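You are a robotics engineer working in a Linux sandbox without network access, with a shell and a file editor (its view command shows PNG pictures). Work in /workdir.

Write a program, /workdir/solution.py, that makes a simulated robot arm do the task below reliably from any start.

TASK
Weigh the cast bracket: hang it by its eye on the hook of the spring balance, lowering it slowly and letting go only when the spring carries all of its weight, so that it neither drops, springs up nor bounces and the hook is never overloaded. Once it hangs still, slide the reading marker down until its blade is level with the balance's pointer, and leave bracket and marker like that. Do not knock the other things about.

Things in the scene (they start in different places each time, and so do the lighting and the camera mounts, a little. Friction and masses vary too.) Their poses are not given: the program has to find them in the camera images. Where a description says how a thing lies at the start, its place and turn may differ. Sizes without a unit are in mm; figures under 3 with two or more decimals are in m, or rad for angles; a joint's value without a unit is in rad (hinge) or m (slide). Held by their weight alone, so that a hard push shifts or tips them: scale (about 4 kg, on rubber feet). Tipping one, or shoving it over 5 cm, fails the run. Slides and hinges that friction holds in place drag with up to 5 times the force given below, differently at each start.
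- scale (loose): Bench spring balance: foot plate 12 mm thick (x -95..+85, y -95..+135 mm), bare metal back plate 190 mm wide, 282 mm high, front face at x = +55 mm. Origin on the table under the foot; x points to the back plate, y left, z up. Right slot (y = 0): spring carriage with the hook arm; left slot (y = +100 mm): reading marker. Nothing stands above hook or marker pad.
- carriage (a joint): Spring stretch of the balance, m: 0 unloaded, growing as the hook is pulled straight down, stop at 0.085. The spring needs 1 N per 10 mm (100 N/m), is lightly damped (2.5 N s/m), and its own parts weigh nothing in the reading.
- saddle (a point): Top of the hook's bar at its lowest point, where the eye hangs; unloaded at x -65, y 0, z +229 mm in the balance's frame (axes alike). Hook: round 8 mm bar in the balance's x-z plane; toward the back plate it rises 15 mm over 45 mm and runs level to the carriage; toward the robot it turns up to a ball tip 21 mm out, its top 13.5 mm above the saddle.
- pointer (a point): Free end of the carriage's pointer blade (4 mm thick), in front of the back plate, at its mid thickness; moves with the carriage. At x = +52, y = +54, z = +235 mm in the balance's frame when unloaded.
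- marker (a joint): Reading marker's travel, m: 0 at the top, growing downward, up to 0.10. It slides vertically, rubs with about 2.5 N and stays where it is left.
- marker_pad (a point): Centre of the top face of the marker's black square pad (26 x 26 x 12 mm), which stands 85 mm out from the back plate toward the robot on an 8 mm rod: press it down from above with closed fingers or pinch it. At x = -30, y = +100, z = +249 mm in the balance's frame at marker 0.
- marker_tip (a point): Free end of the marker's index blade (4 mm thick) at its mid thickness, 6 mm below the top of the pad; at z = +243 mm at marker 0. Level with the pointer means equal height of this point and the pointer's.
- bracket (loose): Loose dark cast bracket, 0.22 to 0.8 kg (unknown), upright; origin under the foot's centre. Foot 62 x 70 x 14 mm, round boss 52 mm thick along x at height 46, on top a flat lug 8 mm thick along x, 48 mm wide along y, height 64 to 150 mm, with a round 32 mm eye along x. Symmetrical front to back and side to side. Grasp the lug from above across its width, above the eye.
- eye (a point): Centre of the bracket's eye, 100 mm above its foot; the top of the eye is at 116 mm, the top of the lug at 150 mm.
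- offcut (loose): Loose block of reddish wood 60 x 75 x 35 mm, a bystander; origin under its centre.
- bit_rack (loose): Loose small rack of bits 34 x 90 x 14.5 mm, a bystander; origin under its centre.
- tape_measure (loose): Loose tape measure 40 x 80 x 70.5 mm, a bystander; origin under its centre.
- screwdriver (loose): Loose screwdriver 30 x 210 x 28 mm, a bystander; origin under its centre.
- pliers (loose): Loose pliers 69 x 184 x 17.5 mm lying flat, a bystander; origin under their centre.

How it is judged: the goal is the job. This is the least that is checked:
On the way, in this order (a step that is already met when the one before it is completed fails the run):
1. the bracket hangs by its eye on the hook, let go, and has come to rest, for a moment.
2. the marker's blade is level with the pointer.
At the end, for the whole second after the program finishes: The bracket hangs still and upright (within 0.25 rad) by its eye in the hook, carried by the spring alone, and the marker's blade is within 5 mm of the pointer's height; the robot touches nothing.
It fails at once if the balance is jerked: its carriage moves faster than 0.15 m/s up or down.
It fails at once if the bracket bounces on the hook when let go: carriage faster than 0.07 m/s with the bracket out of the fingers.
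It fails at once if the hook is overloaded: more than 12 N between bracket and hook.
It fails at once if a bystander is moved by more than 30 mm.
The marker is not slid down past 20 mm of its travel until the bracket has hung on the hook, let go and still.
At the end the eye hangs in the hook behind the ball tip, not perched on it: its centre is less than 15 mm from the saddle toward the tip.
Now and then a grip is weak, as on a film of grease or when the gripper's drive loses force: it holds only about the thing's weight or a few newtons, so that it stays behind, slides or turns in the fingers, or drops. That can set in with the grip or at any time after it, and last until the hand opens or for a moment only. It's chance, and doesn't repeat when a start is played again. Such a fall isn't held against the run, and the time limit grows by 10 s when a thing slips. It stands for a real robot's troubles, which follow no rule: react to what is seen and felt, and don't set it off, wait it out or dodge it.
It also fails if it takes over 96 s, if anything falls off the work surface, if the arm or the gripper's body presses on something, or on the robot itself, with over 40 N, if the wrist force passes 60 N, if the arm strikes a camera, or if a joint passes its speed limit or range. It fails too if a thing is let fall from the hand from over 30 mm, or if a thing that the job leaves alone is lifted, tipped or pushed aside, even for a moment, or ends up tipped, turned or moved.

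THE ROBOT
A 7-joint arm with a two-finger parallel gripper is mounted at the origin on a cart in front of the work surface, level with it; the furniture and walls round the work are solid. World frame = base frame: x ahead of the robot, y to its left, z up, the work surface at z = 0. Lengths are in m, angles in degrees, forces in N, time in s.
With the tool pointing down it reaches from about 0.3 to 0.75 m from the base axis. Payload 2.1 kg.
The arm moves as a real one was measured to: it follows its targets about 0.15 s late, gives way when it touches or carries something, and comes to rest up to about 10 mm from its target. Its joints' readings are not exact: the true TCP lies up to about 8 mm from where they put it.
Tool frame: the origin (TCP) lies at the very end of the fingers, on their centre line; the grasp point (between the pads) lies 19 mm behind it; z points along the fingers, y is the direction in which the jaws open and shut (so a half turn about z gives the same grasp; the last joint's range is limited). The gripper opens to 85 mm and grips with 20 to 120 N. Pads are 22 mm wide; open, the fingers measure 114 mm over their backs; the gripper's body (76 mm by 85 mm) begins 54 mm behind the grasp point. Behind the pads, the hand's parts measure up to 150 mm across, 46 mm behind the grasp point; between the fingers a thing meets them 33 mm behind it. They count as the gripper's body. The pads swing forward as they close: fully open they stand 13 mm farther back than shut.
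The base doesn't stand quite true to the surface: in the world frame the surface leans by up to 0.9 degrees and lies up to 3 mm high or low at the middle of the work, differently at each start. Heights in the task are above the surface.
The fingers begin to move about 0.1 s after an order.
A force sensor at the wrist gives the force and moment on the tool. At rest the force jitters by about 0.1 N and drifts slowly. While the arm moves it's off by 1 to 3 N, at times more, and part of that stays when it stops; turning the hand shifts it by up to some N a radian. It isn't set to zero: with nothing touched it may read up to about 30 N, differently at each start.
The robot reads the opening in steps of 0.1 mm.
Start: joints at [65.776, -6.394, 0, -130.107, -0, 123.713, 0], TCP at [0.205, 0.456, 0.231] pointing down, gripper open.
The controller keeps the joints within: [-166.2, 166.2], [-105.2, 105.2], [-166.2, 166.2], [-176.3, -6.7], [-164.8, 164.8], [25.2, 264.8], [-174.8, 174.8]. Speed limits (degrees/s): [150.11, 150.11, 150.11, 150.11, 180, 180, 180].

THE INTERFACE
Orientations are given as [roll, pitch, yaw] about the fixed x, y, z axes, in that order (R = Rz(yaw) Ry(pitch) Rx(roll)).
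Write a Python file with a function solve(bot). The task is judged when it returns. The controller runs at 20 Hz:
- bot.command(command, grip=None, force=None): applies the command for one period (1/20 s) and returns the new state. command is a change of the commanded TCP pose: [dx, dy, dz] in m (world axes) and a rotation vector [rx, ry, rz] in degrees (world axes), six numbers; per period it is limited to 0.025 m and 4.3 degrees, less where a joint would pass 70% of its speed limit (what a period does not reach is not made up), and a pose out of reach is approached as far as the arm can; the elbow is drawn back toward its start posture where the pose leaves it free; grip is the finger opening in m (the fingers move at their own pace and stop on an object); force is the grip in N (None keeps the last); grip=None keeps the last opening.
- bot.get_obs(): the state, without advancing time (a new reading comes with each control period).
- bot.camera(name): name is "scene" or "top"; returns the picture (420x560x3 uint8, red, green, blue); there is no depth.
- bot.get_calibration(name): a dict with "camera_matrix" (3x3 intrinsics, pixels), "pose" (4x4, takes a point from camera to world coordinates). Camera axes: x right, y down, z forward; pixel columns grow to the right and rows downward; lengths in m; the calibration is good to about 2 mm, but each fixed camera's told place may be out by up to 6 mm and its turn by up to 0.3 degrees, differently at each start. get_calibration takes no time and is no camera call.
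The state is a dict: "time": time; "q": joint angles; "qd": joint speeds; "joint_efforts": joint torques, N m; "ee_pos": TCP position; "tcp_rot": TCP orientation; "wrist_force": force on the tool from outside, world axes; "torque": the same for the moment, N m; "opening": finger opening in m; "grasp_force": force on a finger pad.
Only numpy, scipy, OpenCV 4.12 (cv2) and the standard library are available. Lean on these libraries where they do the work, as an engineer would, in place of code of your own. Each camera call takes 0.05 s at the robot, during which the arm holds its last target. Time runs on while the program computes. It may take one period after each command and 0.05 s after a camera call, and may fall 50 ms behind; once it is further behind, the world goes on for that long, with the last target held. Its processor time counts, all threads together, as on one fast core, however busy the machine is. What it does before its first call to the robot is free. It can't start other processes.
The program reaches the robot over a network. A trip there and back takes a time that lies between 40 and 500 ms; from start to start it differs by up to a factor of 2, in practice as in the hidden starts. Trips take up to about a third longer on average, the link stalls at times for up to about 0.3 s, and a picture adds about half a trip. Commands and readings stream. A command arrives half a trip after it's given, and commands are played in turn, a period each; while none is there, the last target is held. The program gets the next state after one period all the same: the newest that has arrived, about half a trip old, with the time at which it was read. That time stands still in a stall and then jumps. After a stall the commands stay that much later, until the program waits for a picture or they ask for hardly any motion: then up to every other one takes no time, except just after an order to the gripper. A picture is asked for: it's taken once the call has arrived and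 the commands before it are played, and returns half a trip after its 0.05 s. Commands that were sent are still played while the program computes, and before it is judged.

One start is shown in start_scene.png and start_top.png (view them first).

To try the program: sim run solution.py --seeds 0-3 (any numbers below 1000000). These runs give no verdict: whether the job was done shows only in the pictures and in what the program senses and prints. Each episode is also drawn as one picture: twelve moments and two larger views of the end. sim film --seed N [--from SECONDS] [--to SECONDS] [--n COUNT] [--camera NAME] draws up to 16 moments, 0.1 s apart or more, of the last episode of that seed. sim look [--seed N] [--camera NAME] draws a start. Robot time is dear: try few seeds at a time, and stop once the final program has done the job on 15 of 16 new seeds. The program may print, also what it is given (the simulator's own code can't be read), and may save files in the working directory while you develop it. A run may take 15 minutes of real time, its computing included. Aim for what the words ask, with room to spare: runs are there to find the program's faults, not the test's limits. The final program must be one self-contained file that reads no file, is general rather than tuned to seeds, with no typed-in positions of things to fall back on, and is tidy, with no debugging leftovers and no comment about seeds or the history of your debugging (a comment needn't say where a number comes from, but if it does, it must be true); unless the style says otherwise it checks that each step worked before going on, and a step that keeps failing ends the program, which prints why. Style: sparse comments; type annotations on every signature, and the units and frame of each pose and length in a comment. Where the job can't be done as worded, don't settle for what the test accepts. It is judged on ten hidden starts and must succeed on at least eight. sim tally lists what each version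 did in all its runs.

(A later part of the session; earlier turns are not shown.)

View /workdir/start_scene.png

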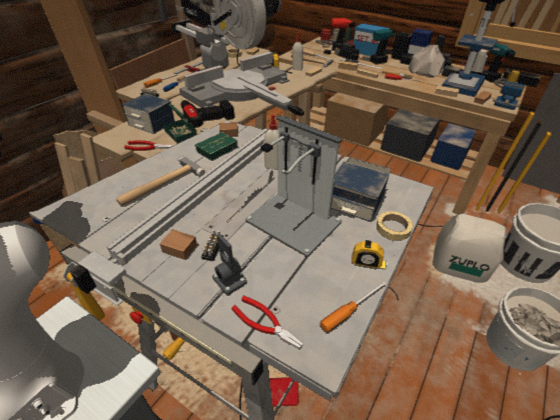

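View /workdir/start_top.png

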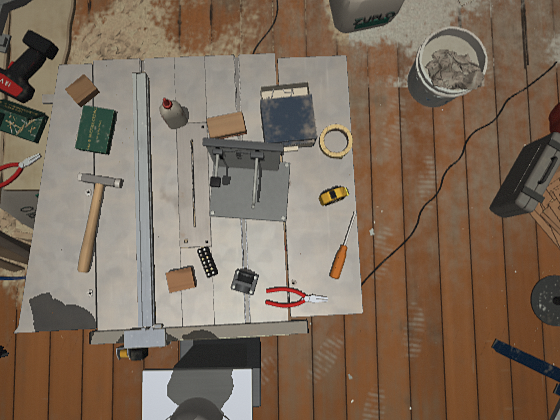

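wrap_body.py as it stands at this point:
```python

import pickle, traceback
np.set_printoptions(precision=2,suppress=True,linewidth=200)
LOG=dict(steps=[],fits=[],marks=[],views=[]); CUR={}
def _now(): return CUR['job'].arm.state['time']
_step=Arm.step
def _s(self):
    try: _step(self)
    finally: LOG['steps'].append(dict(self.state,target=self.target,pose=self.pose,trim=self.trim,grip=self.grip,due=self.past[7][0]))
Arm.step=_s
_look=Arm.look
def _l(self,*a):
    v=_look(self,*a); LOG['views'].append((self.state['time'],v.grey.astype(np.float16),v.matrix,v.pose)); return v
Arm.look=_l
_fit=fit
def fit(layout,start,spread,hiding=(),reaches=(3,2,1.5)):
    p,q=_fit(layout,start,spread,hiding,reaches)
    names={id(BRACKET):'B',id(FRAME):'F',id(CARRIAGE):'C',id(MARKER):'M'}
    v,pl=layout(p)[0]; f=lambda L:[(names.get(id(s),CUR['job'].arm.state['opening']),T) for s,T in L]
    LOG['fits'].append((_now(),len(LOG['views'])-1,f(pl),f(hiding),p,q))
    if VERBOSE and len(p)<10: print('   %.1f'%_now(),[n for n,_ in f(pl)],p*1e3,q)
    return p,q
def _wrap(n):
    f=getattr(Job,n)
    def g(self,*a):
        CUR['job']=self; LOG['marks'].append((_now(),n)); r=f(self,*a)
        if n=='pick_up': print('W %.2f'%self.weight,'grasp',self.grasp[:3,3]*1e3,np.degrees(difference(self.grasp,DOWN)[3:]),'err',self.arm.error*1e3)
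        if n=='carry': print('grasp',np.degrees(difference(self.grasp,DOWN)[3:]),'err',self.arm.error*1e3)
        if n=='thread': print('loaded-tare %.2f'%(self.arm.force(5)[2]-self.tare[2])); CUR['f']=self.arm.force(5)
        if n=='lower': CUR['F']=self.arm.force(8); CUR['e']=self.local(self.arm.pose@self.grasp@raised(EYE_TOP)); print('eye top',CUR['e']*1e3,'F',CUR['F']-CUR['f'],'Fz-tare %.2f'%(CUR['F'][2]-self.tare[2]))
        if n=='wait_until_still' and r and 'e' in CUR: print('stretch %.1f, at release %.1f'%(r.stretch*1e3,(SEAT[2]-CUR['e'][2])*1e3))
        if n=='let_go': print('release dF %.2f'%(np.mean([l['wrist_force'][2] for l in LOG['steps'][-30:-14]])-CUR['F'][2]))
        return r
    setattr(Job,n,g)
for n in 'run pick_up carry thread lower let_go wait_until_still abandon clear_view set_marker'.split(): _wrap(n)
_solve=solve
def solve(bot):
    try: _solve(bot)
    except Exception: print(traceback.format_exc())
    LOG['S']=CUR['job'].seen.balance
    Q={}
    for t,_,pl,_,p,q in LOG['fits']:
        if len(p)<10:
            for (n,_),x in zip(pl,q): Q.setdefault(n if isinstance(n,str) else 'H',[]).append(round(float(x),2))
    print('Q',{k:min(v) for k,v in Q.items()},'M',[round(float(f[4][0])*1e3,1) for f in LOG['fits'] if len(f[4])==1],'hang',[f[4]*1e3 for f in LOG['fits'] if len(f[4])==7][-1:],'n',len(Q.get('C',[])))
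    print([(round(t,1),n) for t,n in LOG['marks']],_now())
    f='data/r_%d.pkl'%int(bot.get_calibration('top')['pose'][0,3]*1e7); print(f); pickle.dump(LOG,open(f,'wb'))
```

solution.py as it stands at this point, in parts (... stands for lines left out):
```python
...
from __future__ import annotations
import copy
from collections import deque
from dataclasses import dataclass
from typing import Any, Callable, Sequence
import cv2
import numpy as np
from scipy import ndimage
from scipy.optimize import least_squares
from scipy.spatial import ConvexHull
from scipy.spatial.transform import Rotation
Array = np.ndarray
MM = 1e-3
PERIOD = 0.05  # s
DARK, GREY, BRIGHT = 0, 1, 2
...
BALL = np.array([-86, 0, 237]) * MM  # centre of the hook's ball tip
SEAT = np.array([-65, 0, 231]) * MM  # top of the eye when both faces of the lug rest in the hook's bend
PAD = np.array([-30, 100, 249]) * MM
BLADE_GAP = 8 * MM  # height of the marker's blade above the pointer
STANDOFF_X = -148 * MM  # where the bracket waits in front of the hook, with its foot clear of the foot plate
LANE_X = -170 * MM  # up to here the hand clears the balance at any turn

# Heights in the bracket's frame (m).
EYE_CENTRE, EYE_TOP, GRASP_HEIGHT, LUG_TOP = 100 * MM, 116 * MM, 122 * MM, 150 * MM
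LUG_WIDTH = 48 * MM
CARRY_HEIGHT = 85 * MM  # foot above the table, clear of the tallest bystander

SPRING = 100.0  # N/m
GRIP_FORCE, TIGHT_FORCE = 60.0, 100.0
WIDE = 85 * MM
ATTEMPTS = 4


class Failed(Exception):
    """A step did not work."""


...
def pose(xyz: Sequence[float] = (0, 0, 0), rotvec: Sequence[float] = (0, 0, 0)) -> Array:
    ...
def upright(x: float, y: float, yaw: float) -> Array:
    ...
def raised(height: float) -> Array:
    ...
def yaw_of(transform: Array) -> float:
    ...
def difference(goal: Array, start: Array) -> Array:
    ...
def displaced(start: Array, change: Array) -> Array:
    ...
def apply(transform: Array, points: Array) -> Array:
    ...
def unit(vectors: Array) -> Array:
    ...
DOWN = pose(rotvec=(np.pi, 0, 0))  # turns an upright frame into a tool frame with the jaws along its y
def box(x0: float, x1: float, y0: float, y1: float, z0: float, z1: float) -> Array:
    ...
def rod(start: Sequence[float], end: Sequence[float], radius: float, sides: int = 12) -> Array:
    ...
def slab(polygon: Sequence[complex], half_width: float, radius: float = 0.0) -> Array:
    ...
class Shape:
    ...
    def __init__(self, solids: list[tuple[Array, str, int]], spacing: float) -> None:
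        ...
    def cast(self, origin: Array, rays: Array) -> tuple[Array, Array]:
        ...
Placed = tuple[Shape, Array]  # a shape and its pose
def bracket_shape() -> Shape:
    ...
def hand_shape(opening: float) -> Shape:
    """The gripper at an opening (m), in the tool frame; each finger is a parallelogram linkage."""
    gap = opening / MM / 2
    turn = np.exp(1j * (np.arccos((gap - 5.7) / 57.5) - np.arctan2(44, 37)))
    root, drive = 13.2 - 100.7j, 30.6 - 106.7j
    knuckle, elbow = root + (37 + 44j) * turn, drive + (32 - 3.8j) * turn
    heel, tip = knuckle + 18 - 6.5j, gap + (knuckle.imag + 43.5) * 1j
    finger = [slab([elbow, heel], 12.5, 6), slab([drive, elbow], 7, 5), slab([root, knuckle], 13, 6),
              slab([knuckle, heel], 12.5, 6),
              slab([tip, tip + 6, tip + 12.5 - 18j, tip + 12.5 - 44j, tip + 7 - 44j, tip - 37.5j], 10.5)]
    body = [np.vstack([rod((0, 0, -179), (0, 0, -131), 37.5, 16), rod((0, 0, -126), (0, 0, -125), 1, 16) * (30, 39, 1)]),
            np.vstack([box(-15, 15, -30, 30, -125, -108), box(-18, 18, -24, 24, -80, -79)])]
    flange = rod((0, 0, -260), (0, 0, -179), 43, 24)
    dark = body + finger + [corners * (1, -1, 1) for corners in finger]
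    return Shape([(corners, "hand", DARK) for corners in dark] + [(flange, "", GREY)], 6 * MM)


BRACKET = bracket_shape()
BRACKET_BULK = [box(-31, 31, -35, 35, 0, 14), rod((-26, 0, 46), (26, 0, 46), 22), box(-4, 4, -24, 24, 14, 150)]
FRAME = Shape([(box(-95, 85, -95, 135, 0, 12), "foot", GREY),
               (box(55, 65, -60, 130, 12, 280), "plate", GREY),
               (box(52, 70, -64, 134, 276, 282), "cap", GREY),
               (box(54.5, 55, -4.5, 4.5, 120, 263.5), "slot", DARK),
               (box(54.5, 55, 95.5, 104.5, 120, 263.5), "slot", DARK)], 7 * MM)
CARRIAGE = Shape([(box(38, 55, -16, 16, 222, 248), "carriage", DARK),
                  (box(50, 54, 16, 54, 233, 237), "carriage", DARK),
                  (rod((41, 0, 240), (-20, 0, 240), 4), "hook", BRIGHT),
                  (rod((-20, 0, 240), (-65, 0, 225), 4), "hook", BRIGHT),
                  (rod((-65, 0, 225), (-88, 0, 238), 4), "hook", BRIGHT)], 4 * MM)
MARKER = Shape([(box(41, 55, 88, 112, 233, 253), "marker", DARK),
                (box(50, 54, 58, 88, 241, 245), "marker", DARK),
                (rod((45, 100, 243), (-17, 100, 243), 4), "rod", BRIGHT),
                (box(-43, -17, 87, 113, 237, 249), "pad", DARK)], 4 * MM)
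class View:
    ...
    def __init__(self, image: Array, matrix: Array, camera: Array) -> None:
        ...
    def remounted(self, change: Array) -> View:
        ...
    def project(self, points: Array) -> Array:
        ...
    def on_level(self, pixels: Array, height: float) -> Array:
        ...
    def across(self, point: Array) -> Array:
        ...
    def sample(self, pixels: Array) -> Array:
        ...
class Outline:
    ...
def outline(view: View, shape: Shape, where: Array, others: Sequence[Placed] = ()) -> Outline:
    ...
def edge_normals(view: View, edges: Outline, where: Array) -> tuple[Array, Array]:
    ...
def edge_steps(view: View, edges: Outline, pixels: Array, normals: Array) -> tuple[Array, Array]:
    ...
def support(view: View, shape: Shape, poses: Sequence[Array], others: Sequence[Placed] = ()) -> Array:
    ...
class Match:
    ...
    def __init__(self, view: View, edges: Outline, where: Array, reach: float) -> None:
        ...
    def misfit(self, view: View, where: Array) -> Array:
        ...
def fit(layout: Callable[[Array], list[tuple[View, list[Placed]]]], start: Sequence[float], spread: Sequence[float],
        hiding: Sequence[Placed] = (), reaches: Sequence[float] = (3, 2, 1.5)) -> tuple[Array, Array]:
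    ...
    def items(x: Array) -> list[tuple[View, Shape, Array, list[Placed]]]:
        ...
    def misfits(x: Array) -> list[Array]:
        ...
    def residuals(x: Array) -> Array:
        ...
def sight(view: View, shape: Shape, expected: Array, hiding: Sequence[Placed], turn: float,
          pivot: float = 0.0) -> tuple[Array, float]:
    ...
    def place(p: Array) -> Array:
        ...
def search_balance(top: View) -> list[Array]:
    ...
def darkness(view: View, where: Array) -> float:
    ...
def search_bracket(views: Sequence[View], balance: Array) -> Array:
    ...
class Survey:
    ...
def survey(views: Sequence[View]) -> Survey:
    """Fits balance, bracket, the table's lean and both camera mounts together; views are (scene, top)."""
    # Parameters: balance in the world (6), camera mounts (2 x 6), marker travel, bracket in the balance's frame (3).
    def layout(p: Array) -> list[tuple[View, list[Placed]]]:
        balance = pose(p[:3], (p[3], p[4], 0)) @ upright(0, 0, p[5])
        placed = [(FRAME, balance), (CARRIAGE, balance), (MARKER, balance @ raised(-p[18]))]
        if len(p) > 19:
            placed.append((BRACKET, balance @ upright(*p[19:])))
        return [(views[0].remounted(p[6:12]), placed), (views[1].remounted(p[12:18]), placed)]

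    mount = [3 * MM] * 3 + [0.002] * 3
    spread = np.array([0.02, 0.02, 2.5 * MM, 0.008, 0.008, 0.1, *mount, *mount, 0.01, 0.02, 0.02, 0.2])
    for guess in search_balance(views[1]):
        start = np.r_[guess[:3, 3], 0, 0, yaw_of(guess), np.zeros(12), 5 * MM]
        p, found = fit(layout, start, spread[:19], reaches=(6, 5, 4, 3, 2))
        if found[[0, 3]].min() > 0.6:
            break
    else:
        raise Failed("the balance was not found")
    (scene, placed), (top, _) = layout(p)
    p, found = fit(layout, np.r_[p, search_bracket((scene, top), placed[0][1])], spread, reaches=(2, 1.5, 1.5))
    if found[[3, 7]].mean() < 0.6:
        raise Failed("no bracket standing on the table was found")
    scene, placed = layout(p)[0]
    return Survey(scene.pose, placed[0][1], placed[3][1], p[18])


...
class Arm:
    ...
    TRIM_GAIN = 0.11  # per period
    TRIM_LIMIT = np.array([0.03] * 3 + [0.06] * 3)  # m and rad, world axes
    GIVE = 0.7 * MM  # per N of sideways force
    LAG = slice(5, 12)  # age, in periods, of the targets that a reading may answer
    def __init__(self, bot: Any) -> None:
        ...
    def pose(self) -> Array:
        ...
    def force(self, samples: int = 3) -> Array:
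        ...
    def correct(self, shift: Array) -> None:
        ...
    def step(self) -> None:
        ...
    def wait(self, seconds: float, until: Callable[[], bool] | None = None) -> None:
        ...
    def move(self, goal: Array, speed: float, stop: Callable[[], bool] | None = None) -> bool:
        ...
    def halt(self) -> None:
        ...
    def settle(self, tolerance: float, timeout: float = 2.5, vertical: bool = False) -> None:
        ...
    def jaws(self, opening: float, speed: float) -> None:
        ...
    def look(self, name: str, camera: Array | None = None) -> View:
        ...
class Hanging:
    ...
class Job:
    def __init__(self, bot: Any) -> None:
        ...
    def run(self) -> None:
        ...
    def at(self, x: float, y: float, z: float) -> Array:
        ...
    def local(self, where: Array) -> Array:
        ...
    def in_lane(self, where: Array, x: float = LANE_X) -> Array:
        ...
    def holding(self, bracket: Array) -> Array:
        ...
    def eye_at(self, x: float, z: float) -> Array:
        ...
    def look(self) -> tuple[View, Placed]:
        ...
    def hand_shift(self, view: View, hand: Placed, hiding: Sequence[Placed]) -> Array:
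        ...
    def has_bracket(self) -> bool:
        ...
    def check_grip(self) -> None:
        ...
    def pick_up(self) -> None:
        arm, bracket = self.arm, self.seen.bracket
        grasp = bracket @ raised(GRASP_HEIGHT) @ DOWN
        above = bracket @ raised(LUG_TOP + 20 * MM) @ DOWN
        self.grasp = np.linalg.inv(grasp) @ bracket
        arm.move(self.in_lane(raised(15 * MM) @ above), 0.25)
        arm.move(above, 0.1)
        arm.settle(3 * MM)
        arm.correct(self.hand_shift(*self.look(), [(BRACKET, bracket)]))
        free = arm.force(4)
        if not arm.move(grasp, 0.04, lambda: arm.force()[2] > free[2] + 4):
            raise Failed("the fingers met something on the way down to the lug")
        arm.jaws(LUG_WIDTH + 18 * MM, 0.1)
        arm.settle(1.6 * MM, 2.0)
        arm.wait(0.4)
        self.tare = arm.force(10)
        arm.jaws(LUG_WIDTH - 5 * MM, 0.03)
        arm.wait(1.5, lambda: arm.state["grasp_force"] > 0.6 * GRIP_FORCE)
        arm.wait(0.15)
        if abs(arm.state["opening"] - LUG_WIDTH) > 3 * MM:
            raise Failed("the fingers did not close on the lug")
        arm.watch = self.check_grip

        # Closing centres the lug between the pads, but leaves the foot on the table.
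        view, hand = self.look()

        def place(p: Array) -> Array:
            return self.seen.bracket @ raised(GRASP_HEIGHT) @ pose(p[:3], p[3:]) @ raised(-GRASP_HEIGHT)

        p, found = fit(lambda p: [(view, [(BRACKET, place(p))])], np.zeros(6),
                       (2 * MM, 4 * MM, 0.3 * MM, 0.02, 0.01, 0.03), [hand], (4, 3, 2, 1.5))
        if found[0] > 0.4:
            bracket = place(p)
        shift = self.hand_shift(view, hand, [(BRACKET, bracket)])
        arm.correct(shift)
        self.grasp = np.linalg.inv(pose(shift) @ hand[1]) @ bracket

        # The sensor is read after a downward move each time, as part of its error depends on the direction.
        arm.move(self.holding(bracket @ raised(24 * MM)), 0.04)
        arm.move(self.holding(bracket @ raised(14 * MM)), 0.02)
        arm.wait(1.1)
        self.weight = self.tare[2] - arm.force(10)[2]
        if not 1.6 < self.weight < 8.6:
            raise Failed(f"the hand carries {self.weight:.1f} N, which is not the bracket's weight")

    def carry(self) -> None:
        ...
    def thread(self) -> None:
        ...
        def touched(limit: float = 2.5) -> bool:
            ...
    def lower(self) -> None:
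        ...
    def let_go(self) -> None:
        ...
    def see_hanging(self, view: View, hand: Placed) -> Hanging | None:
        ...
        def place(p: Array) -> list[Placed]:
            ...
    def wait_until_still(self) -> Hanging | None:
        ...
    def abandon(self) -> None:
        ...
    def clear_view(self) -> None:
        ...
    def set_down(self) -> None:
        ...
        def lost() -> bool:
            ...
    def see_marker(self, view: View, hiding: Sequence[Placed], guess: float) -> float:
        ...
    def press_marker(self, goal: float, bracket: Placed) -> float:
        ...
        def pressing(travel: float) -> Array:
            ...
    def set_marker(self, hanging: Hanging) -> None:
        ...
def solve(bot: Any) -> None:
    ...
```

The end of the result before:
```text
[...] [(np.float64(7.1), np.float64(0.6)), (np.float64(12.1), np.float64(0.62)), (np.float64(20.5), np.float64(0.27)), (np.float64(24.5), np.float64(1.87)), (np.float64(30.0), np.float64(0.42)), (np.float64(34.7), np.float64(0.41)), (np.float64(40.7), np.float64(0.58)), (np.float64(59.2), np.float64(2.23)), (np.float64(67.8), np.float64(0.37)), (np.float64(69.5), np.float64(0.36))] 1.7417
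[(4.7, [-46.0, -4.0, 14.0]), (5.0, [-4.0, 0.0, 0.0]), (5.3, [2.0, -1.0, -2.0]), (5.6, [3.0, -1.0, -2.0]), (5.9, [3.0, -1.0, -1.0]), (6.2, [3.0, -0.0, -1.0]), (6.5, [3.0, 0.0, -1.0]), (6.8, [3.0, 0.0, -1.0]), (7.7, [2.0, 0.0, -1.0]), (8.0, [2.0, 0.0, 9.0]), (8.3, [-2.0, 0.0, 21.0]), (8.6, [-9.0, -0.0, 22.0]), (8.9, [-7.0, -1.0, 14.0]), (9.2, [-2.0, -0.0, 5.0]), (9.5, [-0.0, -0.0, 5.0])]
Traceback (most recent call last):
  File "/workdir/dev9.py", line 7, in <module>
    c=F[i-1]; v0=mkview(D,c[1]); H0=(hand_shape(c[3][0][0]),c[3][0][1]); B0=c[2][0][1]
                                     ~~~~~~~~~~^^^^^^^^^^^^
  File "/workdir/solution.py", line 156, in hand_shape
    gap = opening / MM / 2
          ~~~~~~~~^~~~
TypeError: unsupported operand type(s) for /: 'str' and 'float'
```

```bash
cd /workdir; python3 - <<'E'
s=open('solution.py').read()
a='''        arm.move(above, 0.1)
        arm.settle(3 * MM)'''
assert a in s
s=s.replace(a,'''        arm.move(above, 0.1)
        arm.settle(4 * MM, 1.5)''')
open('solution.py','w').write(s)
E
awk 'length>120{print FILENAME": "FNR": "length}' solution.py; wc -l solution.py; sed -n '/^# -* the arm/,$p' solution.py
```

```text
solution.py: 164: 121
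solution.py: 708: 124
solution.py: 723: 123
solution.py: 831: 122
899 solution.py
# ---------------------------------------------------------------- the arm

class Arm:
    """Moves the tool along smooth paths and trims away the arm's friction and sag."""

    TRIM_GAIN = 0.11  # per period
    TRIM_LIMIT = np.array([0.03] * 3 + [0.06] * 3)  # m and rad, world axes
    GIVE = 0.7 * MM  # per N of sideways force
    LAG = slice(5, 12)  # age, in periods, of the targets that a reading may answer

    def __init__(self, bot: Any) -> None:
        self.bot = bot
        self.state = bot.get_obs()
        self.error = np.zeros(3)  # seen minus reported TCP position (m, world axes)
        self.target = self.sent = self.pose
        self.trim = np.zeros(6)
        self.past = deque([(self.target, self.trim)] * self.LAG.stop, self.LAG.stop)
        self.readings = deque([self.state], 10)
        self.grip, self.grip_force = WIDE, GRIP_FORCE
        self.watch: Callable[[], None] | None = None  # called after each period
        self.free: Array | None = None  # if set: wrist force without contact; pressing down then gives way sideways

    @property
    def pose(self) -> Array:
        """Pose of the tool, corrected by what the camera has shown."""
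        rotation = Rotation.from_euler("xyz", self.state["tcp_rot"], degrees=True)
        return pose(self.state["ee_pos"] + self.error, rotation.as_rotvec())

    def force(self, samples: int = 3) -> Array:
        """Mean of the latest wrist forces (world axes)."""
        return np.mean([state["wrist_force"] for state in self.readings][-samples:], axis=0)

    def correct(self, shift: Array) -> None:
        """Takes note that the tool was seen this far (m, world axes) from where it was thought to be."""
        self.error = self.error + shift
        self.target, self.sent = pose(shift) @ self.target, pose(shift) @ self.sent
        self.past = deque(((pose(shift) @ target, trim) for target, trim in self.past), self.LAG.stop)

    def step(self) -> None:
        """Sends the current target and grip for one period."""
        now, due = self.pose, list(self.past)[self.LAG]
        target, _ = min(due, key=lambda past: np.linalg.norm(past[0][:3, 3] - now[:3, 3]))
        speed = np.linalg.norm(due[0][0][:3, 3] - due[-1][0][:3, 3]) / (len(due) * PERIOD)
        under_way = 0.5 * (self.trim - due[len(due) // 2][1])
        error = difference(target, now)
        if self.free is not None and self.force()[2] > self.free[2] + 1.2:
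            error[:2] = self.GIVE * (self.force() - self.free)[:2]
        change = self.TRIM_GAIN / (1 + (speed / 0.08) ** 2) * (error - under_way)
        self.trim = np.clip(self.trim + change, -self.TRIM_LIMIT, self.TRIM_LIMIT)
        self.past.appendleft((self.target, self.trim))
        command = displaced(self.target, self.trim)
        delta, self.sent = difference(command, self.sent), command
        self.state = self.bot.command([*delta[:3], *np.degrees(delta[3:])], grip=self.grip, force=self.grip_force)
        if self.state["time"] > self.readings[-1]["time"]:
            self.readings.append(self.state)
        if self.watch:
            self.watch()

    def wait(self, seconds: float, until: Callable[[], bool] | None = None) -> None:
        for _ in range(round(seconds / PERIOD)):
            self.step()
            if until and until():
                return

    def move(self, goal: Array, speed: float, stop: Callable[[], bool] | None = None) -> bool:
        """Goes straight to a tool pose at a mean speed (m/s); False if stop() ended the move early."""
        start, change = self.target, difference(goal, self.target)
        distance = np.linalg.norm(change[:3])
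        duration = max(distance / speed, np.sqrt(distance / 0.12), np.linalg.norm(change[3:]) / 0.6, 0.2)
        ramp = np.linspace(0, duration, round(duration / PERIOD) + 2)[1:-1]
        rate = np.minimum(np.minimum(ramp, duration - ramp), max(0.3, 3 * speed))
        for fraction in np.cumsum(rate) / rate.sum():
            self.target = displaced(start, fraction * change)
            self.step()
            if stop and stop():
                self.halt()
                return False
        return True

    def halt(self) -> None:
        """Takes back up to 15 mm of a move that have not been carried out yet."""
        back = self.pose[:3, 3] - self.target[:3, 3]
        self.target = pose(back / max(1, np.linalg.norm(back) / (15 * MM))) @ self.target

    def settle(self, tolerance: float, timeout: float = 2.5, vertical: bool = False) -> None:
        """Waits until the tool stays within a tolerance (m) of its target, or only of its target's height."""
        calm = 0
        for _ in range(round(timeout / PERIOD)):
            self.step()
            off = np.linalg.norm((self.target - self.pose)[2 * vertical:3, 3])
            calm = calm + 1 if off < tolerance else 0
            if calm == 4:
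                return
        if off > tolerance + 6 * MM:
            raise Failed("the arm does not reach its target")

    def jaws(self, opening: float, speed: float) -> None:
        """Changes the ordered opening (m) at a speed (m/s)."""
        for self.grip in np.linspace(self.grip, opening, int(abs(opening - self.grip) / speed / PERIOD) + 2)[1:]:
            self.step()

    def look(self, name: str, camera: Array | None = None) -> View:
        """A picture from the named camera, with a corrected camera pose if one is given."""
        calibration = self.bot.get_calibration(name)
        image = self.bot.camera(name)
        self.state = self.bot.get_obs()
        return View(image, np.array(calibration["camera_matrix"]),
                    np.array(calibration["pose"]) if camera is None else camera)


# ---------------------------------------------------------------- the job

@dataclass
class Hanging:
    """The bracket on the hook."""
    stretch: float  # of the spring (m)
    bracket: Array  # pose


class Job:
    def __init__(self, bot: Any) -> None:
        self.arm = Arm(bot)
        self.home = self.arm.pose
        self.seen: Survey
        self.grasp = np.eye(4)  # the bracket's pose in the tool frame (m)
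        self.tare = np.zeros(3)  # wrist force with the hand empty
        self.weight = 0.0

    def run(self) -> None:
        for attempt in range(1, ATTEMPTS + 1):
            self.seen = survey([self.arm.look("scene"), self.arm.look("top")])
            try:
                self.pick_up()
                self.carry()
                self.thread()
                self.lower()
                self.let_go()
            except Failed as failure:
                print(f"attempt {attempt}: {failure}")
                self.abandon()
            x, y, _ = self.local(self.arm.pose)
            if x > BALL[0] - 25 * MM and abs(y) < 20 * MM and (hanging := self.wait_until_still()):
                self.set_marker(hanging)
                return
            self.clear_view()
        raise Failed(f"the bracket was not hung in {ATTEMPTS} attempts")

    # -- helpers

    def at(self, x: float, y: float, z: float) -> Array:
        """Pose with the balance's axes at a point (m) of the balance's frame."""
        return self.seen.balance @ pose((x, y, z))

    def local(self, where: Array) -> Array:
        """A pose's position in the balance's frame (m)."""
        return apply(np.linalg.inv(self.seen.balance), where[:3, 3])

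    def in_lane(self, where: Array, x: float = LANE_X) -> Array:
        """A pose drawn back from the balance to at most x (m, balance's frame)."""
        return pose(self.seen.balance[:3, 0] * min(x - self.local(where)[0], 0)) @ where

    def holding(self, bracket: Array) -> Array:
        """The tool pose that puts the held bracket at a pose."""
        return bracket @ np.linalg.inv(self.grasp)

    def eye_at(self, x: float, z: float) -> Array:
        """The tool pose that puts the eye's centre in the hook's plane at x, z (m, balance's frame)."""
        return self.holding(self.at(x, 0, z - EYE_CENTRE))

    def look(self) -> tuple[View, Placed]:
        """A scene picture and the hand as it is thought to stand in it."""
        view = self.arm.look("scene", self.seen.camera)
        return view, (hand_shape(self.arm.state["opening"]), self.arm.pose)

    def hand_shift(self, view: View, hand: Placed, hiding: Sequence[Placed]) -> Array:
        """How far (m, world axes) the picture shows the hand from where it is thought to be; zero if unclear."""
        where, found = sight(view, *hand, hiding, 0.003)
        return where[:3, 3] - hand[1][:3, 3] if found > 0.35 else np.zeros(3)

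    def has_bracket(self) -> bool:
        """False only once the pads have felt nothing for a while and the wrist carries nothing."""
        pinched = any(state["grasp_force"] > 0.5 for state in self.arm.readings)
        return pinched or self.arm.force(6)[2] < self.tare[2] - 1.5

    def check_grip(self) -> None:
        if self.arm.state["grasp_force"] < 0.6 * GRIP_FORCE:
            raise Failed("the grip went weak")

    # -- hanging the bracket

    def pick_up(self) -> None:
        arm, bracket = self.arm, self.seen.bracket
        grasp = bracket @ raised(GRASP_HEIGHT) @ DOWN
        above = bracket @ raised(LUG_TOP + 20 * MM) @ DOWN
        self.grasp = np.linalg.inv(grasp) @ bracket
        arm.move(self.in_lane(raised(15 * MM) @ above), 0.25)
        arm.move(above, 0.1)
        arm.settle(4 * MM, 1.5)
        arm.correct(self.hand_shift(*self.look(), [(BRACKET, bracket)]))
        free = arm.force(4)
        if not arm.move(grasp, 0.04, lambda: arm.force()[2] > free[2] + 4):
            raise Failed("the fingers met something on the way down to the lug")
        arm.jaws(LUG_WIDTH + 18 * MM, 0.1)
        arm.settle(1.6 * MM, 2.0)
        arm.wait(0.4)
        self.tare = arm.force(10)
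        arm.jaws(LUG_WIDTH - 5 * MM, 0.03)
        arm.wait(1.5, lambda: arm.state["grasp_force"] > 0.6 * GRIP_FORCE)
        arm.wait(0.15)
        if abs(arm.state["opening"] - LUG_WIDTH) > 3 * MM:
            raise Failed("the fingers did not close on the lug")
        arm.watch = self.check_grip

        # Closing centres the lug between the pads, but leaves the foot on the table.
        view, hand = self.look()

        def place(p: Array) -> Array:
            return self.seen.bracket @ raised(GRASP_HEIGHT) @ pose(p[:3], p[3:]) @ raised(-GRASP_HEIGHT)

        p, found = fit(lambda p: [(view, [(BRACKET, place(p))])], np.zeros(6),
                       (2 * MM, 4 * MM, 0.3 * MM, 0.02, 0.01, 0.03), [hand], (4, 3, 2, 1.5))
        if found[0] > 0.4:
            bracket = place(p)
        shift = self.hand_shift(view, hand, [(BRACKET, bracket)])
        arm.correct(shift)
        self.grasp = np.linalg.inv(pose(shift) @ hand[1]) @ bracket

        # The sensor is read after a downward move each time, as part of its error depends on the direction.
        arm.move(self.holding(bracket @ raised(24 * MM)), 0.04)
        arm.move(self.holding(bracket @ raised(14 * MM)), 0.02)
        arm.wait(1.1)
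        self.weight = self.tare[2] - arm.force(10)[2]
        if not 1.6 < self.weight < 8.6:
            raise Failed(f"the hand carries {self.weight:.1f} N, which is not the bracket's weight")

    def carry(self) -> None:
        """Brings the eye in line with the hook's tip and checks that the bracket has not shifted in the fingers."""
        arm = self.arm
        arm.move(self.in_lane(self.holding(self.seen.bracket @ raised(CARRY_HEIGHT)), STANDOFF_X), 0.1)
        arm.move(self.eye_at(STANDOFF_X, BALL[2]), 0.12)
        arm.settle(3 * MM)
        view, hand = self.look()
        expected = hand[1] @ self.grasp
        bracket, found = sight(view, BRACKET, expected, [hand], 0.008, EYE_CENTRE)
        moved = ((bracket - expected) @ raised(EYE_CENTRE))[:3, 3]
        slip = np.linalg.norm(moved - self.hand_shift(view, hand, [(BRACKET, bracket)]))
        if found < 0.45 or slip > 5 * MM or np.linalg.norm(difference(bracket, expected)[3:]) > 0.1:
            raise Failed("the bracket has shifted in the fingers")
        arm.correct(moved)
        self.grasp = np.linalg.inv(pose(moved) @ hand[1]) @ bracket
        arm.move(self.eye_at(STANDOFF_X, BALL[2]), 0.02)
        arm.settle(2 * MM, 1.5)

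    def thread(self) -> None:
        """Passes the eye over the ball tip and brings it above the seat without touching the hook."""
        arm = self.arm
        free = arm.force(4)

        def touched(limit: float = 2.5) -> bool:
            return np.linalg.norm((arm.force() - free)[:2]) > limit

        if not arm.move(self.eye_at(BALL[0] - 14 * MM, BALL[2]), 0.04, touched):
            raise Failed("the bracket met something in front of the hook")
        # From here on the hook is the nearest safe place for a bracket that slips.
        arm.watch, seat = None, self.eye_at(SEAT[0], SEAT[2] - 7 * MM)
        if not (arm.move(self.eye_at(BALL[0] + 8 * MM, BALL[2] - 2 * MM), 0.02, touched) and arm.move(seat, 0.02, touched)):
            past_tip = self.local(arm.pose @ self.grasp @ raised(EYE_CENTRE))[0] > BALL[0] + 3 * MM
            if not (past_tip and arm.move(seat, 0.01, lambda: touched(6))):
                raise Failed("the hook did not pass through the eye")
        arm.settle(1.5 * MM, 1.5)

    def lower(self) -> None:
        """Lowers the bracket until the wrist carries none of its weight."""
        arm, up = self.arm, self.seen.balance[:3, 2]
        arm.wait(0.3)
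        arm.free = free = arm.force(10)
        # Unless the hook is loaded already, the present reading and the weight make up for the sensor's drift.
        drift = free[2] + self.weight - self.tare[2]
        empty = self.tare[2] + (drift / 2 if abs(drift) < 0.8 else 0)
        floor = self.local(self.eye_at(SEAT[0], SEAT[2] - (EYE_TOP - EYE_CENTRE)))[2] - self.weight / SPRING - 15 * MM
        levels: deque[float] = deque(maxlen=10)  # tool heights (m, balance's frame) at which the spring would carry it all
        speed, calm = 0.0, 0
        for _ in range(round(14 / PERIOD)):
            height = self.local(arm.pose)[2]
            levels.append(height - (empty - arm.force(1)[2]) / SPRING)
            remaining = self.local(arm.target)[2] - np.mean(levels)
            speed = np.clip(2.5 * remaining, -0.004, min(speed + 0.002, 0.02))
            arm.target = pose(-up * speed * PERIOD) @ arm.target
            arm.step()
            calm = calm + 1 if abs(height - np.mean(levels)) < 1.2 * MM else 0
            if calm == 10:
                return
            if height < floor:
                raise Failed("the spring does not take up the weight")
            if np.linalg.norm((arm.force() - free)[:2]) > 6:
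                raise Failed("the bracket is jammed on the hook")
        raise Failed("the load on the wrist does not settle")

    def let_go(self) -> None:
        """Eases the grip off, so that the bracket finds its rest between the pads, and lifts the hand away."""
        arm = self.arm
        arm.grip = min(arm.state["opening"], LUG_WIDTH)
        arm.jaws(LUG_WIDTH + 1.5 * MM, 0.002)
        arm.jaws(LUG_WIDTH + 7 * MM, 0.006)
        arm.jaws(LUG_WIDTH + 26 * MM, 0.05)
        arm.wait(2, lambda: arm.state["opening"] > LUG_WIDTH + 20 * MM)
        if arm.state["opening"] < LUG_WIDTH + 10 * MM:
            raise Failed("the fingers did not open")
        arm.free = None
        arm.move(raised(45 * MM) @ arm.target, 0.07)

    def see_hanging(self, view: View, hand: Placed) -> Hanging | None:
        # Parameters: stretch, then the eye's top relative to the seat (m) and the bracket's turn about it.
        def place(p: Array) -> list[Placed]:
            carriage = self.seen.balance @ raised(-p[0])
            return [(CARRIAGE, carriage), (BRACKET, carriage @ pose(SEAT + p[1:4], p[4:]) @ raised(-EYE_TOP))]

        trials = [np.r_[stretch, np.zeros(6)] for stretch in np.arange(86) * MM]
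        carriages, brackets = zip(*([where for _, where in place(trial)] for trial in trials))
        score = support(view, CARRIAGE, carriages, [place(trials[43])[1]]) + support(view, BRACKET, brackets)
        p, found = fit(lambda p: [(view, place(p))], trials[score.argmax()],
                       (5 * MM, 4 * MM, 0.5 * MM, 0.5 * MM, 0.05, 0.05, 0.15),
                       [hand, (FRAME, self.seen.balance)], (5, 4, 3, 2, 1.5))
        if p[0] > 15 * MM and p[1] > -14 * MM and found.min() > 0.25 and found.mean() > 0.42:
            return Hanging(p[0], place(p)[1][1])
        return None

    def wait_until_still(self) -> Hanging | None:
        """Parks the closed fingers above the marker and watches the bracket come to rest; None if it does not hang."""
        arm = self.arm
        x, y, z = self.local(arm.target)
        park = max(z, PAD[2] + 25 * MM)
        arm.move(self.at(x, y, park) @ DOWN, 0.1)
        arm.move(self.at(PAD[0], PAD[1], park) @ DOWN, 0.1)
        arm.grip = 0.0
        arm.wait(0.7)
        arm.settle(3 * MM)
        feet: deque[Array] = deque(maxlen=4)  # world positions (m) in the latest pictures
        misses, deadline = 0, arm.state["time"] + 25
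        while misses < 8:
            hanging = self.see_hanging(*self.look())
            if hanging is None:
                misses += 1
                continue
            misses = 0
            feet.append(hanging.bracket[:3, 3])
            if len(feet) == feet.maxlen and np.ptp(feet, axis=0).max() < 1.2 * MM:
                return hanging
            if arm.state["time"] > deadline:
                raise Failed("the bracket does not come to rest")
        print("the bracket is not hanging in the hook")
        return None

    # -- recovery

    def abandon(self) -> None:
        """Stands the bracket back on its place if it is still held, and lifts the open hand clear."""
        arm = self.arm
        arm.watch = arm.free = None
        if arm.grip < LUG_WIDTH:
            arm.grip_force = TIGHT_FORCE
            arm.wait(0.3)
            self.set_down()
        arm.grip, arm.grip_force = WIDE, GRIP_FORCE
        arm.wait(0.5)
        arm.move(raised(max(LUG_TOP + 50 * MM - self.local(arm.target)[2], 30 * MM)) @ arm.target, 0.1)

    def clear_view(self) -> None:
        self.arm.grip = WIDE
        self.arm.move(self.in_lane(self.arm.target), 0.15)
        self.arm.move(self.home, 0.25)
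        self.arm.wait(0.3)

    def set_down(self) -> None:
        arm, place = self.arm, self.seen.bracket

        def lost() -> bool:
            return not self.has_bracket()

        here = self.local(arm.target @ self.grasp)
        route = []
        if here[0] > STANDOFF_X + 5 * MM and abs(here[1]) < 20 * MM:
            route += [(self.eye_at(here[0], BALL[2] - 4 * MM), 0.03), (self.eye_at(STANDOFF_X, BALL[2]), 0.03)]
        if np.linalg.norm(here[:2] - self.local(place)[:2]) > 15 * MM:
            route.append((self.holding(place @ raised(CARRY_HEIGHT)), 0.12))
        if here[2] > 35 * MM:
            route.append((self.holding(place @ raised(35 * MM)), 0.08))
        if all(arm.move(goal, speed, lost) for goal, speed in route):
            arm.move(self.holding(place @ raised(-20 * MM)), 0.025, lambda: lost() or arm.force()[2] > self.tare[2] + 0.7)
            arm.wait(0.4)
        arm.jaws(LUG_WIDTH + 10 * MM, 0.02)

    # -- the marker

    def see_marker(self, view: View, hiding: Sequence[Placed], guess: float) -> float:
        """The marker's travel (m), looked for within 15 mm of a guess (m)."""
        hiding = [*hiding, (FRAME, self.seen.balance)]
        travels = guess + np.arange(-15, 16) * MM
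        start = travels[support(view, MARKER, [self.at(0, 0, -travel) for travel in travels], hiding).argmax()]
        p, found = fit(lambda p: [(view, [(MARKER, self.at(0, 0, -p[0]))])], [start], [3 * MM], hiding, (2, 1.5))
        if found[0] < 0.25:
            raise Failed("the marker was not recognised in the picture")
        return p[0]

    def press_marker(self, goal: float, bracket: Placed) -> float:
        """Presses the marker down to a travel (m) in stages, measuring after each; returns the travel last seen."""
        arm = self.arm

        def pressing(travel: float) -> Array:
            return self.at(PAD[0], PAD[1], PAD[2] - travel) @ DOWN

        view, hand = self.look()
        arm.correct(self.hand_shift(view, hand, [bracket]))
        travel = self.see_marker(view, [bracket, hand], self.seen.marker)
        arm.move(pressing(travel - 10 * MM), 0.04)
        arm.settle(2 * MM)
        arm.free = free = arm.force(4)
        slack = 0.0  # the marker's travel minus the one that the fingers' height implies (m)
        for short, speed in [(9 * MM, 0.025)] + [(0.7 * MM, 0.006)] * 4:
            if not arm.move(pressing(goal - short - slack), speed, lambda: np.linalg.norm(arm.force() - free) > 22):
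                raise Failed("the marker is blocked")
            arm.settle(0.8 * MM, vertical=True)
            view, hand = self.look()
            implied = PAD[2] - self.local(hand[1])[2]
            travel = self.see_marker(view, [bracket, hand], max(implied + slack, travel))
            slack = travel - implied
            if slack < -10 * MM:
                raise Failed("the fingers missed the marker's pad")
            if travel > goal - 1.5 * MM:
                break
        return travel

    def set_marker(self, hanging: Hanging) -> None:
        """Brings the marker's blade level with the pointer and checks the result with the hand lifted off."""
        arm, bracket = self.arm, (BRACKET, hanging.bracket)
        try:
            travel = self.press_marker(hanging.stretch + BLADE_GAP, bracket)
        finally:
            arm.move(raised(45 * MM) @ arm.target, 0.06)
            arm.free = None
        arm.settle(6 * MM)
        view, hand = self.look()
        final = self.see_hanging(view, hand)
        if final is None:
            raise Failed("the bracket no longer hangs in the hook")
        miss = self.see_marker(view, [bracket, hand], travel) - final.stretch - BLADE_GAP
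        if abs(miss) > 3.5 * MM:
            raise Failed(f"the marker stopped {miss / MM:+.1f} mm below the pointer")
        print(f"done: the bracket weighs {SPRING * final.stretch:.2f} N; marker {miss / MM:+.1f} mm below the pointer")


def solve(bot: Any) -> None:
    cv2.setNumThreads(1)
    try:
        Job(bot).run()
    except Failed as failure:
        print(f"stopped: {failure}")
```

```bash
cd /workdir; python3 - <<'E'
s=open('solution.py').read()
def rep(a,b,n=1):
    global s
    assert s.count(a)==n,(s.count(a),a); s=s.replace(a,b)
rep('''    body = [np.vstack([rod((0, 0, -179), (0, 0, -131), 37.5, 16), rod((0, 0, -126), (0, 0, -125), 1, 16) * (30, 39, 1)]),
''','''    shoulder = rod((0, 0, -126), (0, 0, -125), 1, 16) * (30, 39, 1)
    body = [np.vstack([rod((0, 0, -179), (0, 0, -131), 37.5, 16), shoulder]),
''')
rep('''                self.pick_up()
''','''                self.grasp_lug()
                self.measure_grasp()
                self.weigh()
''')
rep("    def pick_up(self) -> None:\n","    def grasp_lug(self) -> None:\n")
rep('''
        # Closing centres the lug between the pads, but leaves the foot on the table.
        view, hand = self.look()
''','''
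    def measure_grasp(self) -> None:
        """Finds the bracket's pose in the hand; closing centres the lug, but leaves the foot on the table."""
        view, hand = self.look()
''')
rep('''        if found[0] > 0.4:
            bracket = place(p)
        shift = self.hand_shift(view, hand, [(BRACKET, bracket)])
        arm.correct(shift)
''','''        bracket = place(p) if found[0] > 0.4 else self.seen.bracket
        shift = self.hand_shift(view, hand, [(BRACKET, bracket)])
        self.arm.correct(shift)
''')
rep('''        # The sensor is read after a downward move each time, as part of its error depends on the direction.
        arm.move(self.holding(bracket @ raised(24 * MM)), 0.04)
        arm.move(self.holding(bracket @ raised(14 * MM)), 0.02)
''','''    def weigh(self) -> None:
        """Lifts the bracket a little and, as for the tare, reads the sensor at rest after a downward move."""
        arm, start = self.arm, self.arm.pose
        arm.move(raised(24 * MM) @ start, 0.04)
        arm.move(raised(14 * MM) @ start, 0.02)
''')
rep('''0.12)
        arm.settle(3 * MM)
''','''0.12)
        arm.settle(4 * MM, 1.5)
''')
rep('''        arm.watch, seat = None, self.eye_at(SEAT[0], SEAT[2] - 7 * MM)
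        if not (arm.move(self.eye_at(BALL[0] + 8 * MM, BALL[2] - 2 * MM), 0.02, touched) and arm.move(seat, 0.02, touched)):
''','''        arm.watch = None
        behind_tip, seat = self.eye_at(BALL[0] + 8 * MM, BALL[2] - 2 * MM), self.eye_at(SEAT[0], SEAT[2] - 7 * MM)
        if not (arm.move(behind_tip, 0.02, touched) and arm.move(seat, 0.02, touched)):
''')
rep('''        floor = self.local(self.eye_at(SEAT[0], SEAT[2] - (EYE_TOP - EYE_CENTRE)))[2] - self.weight / SPRING - 15 * MM
        levels: deque[float] = deque(maxlen=10)  # tool heights (m, balance's frame) at which the spring would carry it all
''','''        # Tool heights (m, balance's frame): the lowest allowed, and estimates of where the spring carries it all.
        floor = self.local(self.eye_at(SEAT[0], SEAT[2] - (EYE_TOP - EYE_CENTRE)))[2] - self.weight / SPRING - 15 * MM
        levels: deque[float] = deque(maxlen=10)
''')
rep('''            arm.move(self.holding(place @ raised(-20 * MM)), 0.025, lambda: lost() or arm.force()[2] > self.tare[2] + 0.7)
''','''            below_table = self.holding(place @ raised(-20 * MM))
            arm.move(below_table, 0.025, lambda: lost() or arm.force()[2] > self.tare[2] + 0.7)
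''')
rep('''    def set_down(self) -> None:
''','''    def set_down(self) -> None:
        """Backs off the hook if need be, returns to the bracket's place and opens once the table is felt."""
''')
rep('''        here = self.local(arm.target @ self.grasp)
        route = []
''','''        here = self.local(arm.target @ self.grasp)
        route = []  # tool poses and speeds (m/s)
''')
rep("no bracket standing on the table was found","no bracket was found standing on the table; a toppled one cannot be picked up")
rep('''        under_way = 0.5 * (self.trim - due[len(due) // 2][1])
''','''        under_way = 0.5 * (self.trim - due[len(due) // 2][1])  # trim that the reading cannot show yet
''')
rep('''        self.target = self.sent = self.pose
        self.trim = np.zeros(6)
''','''        self.target = self.sent = self.pose  # tool poses: the one wanted and the one last ordered
        self.trim = np.zeros(6)  # ordered minus wanted pose (m and rad, world axes)
''')
rep("        self.home = self.arm.pose\n","        self.home = self.arm.pose  # tool pose at the start, out of the cameras' way\n")
rep("WIDE = 85 * MM\n","WIDE = 85 * MM  # jaws fully open\n")
rep("# Heights in the bracket's frame (m).","# Heights and width in the bracket's frame (m).")
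rep("CARRY_HEIGHT = 85 * MM  # foot above","CARRY_HEIGHT = 85 * MM  # bracket's foot above")
rep('''        x, y, z = self.local(arm.target)
        park = max(z, PAD[2] + 25 * MM)
''','''        x, y, z = self.local(arm.target)
        park = max(z, PAD[2] + 25 * MM)  # tool height (m, balance's frame)
''')
rep("class Job:\n",'''class Job:
    """The task, step by step; a step that does not work raises Failed."""

''')
open('solution.py','w').write(s)
w=open('wrap_body.py').read().replace("run pick_up","run grasp_lug weigh").replace("n=='pick_up'","n=='weigh'"); open('wrap_body.py','w').write(w)
E
awk 'length>120{print FILENAME": "FNR": "length}' solution.py; python3 -m pyflakes solution.py 2>&1 | head; sim run solution.py --seeds 100-103
```

```text
seed 100: ran (44.79 s, 2.07 s of it while the program computed)
  peaks (forces smoothed over 0.04 s; joint_speed as a share of its limit): {'wrist_N': 10.6, 'joint_speed': 0.22}
  printed:
    done: the bracket weighs 5.45 N; marker -0.4 mm below the pointer
seed 101: ran (46.57 s, 2.11 s of it while the program computed)
  peaks (forces smoothed over 0.04 s; joint_speed as a share of its limit): {'wrist_N': 11.21, 'joint_speed': 0.27}
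  printed:
    stopped: the marker stopped +7.2 mm below the pointer
seed 102: ran (49.81 s, 2.09 s of it while the program computed)
  peaks (forces smoothed over 0.04 s; joint_speed as a share of its limit): {'wrist_N': 9.77, 'joint_speed': 0.25}
  printed:
    done: the bracket weighs 7.33 N; marker -0.1 mm below the pointer
seed 103: ran (43.99 s, 2.08 s of it while the program computed)
  peaks (forces smoothed over 0.04 s; joint_speed as a share of its limit): {'wrist_N': 9.48, 'joint_speed': 0.22}
  printed:
    done: the bracket weighs 3.75 N; marker -0.4 mm below the pointer
seed 100 drawn, picture: /workdir/pics/film_29_100.png
seed 101 drawn, picture: /workdir/pics/film_29_101.png
seed 102 drawn, picture: /workdir/pics/film_29_102.png
seed 103 drawn, picture: /workdir/pics/film_29_103.png
4 run
```

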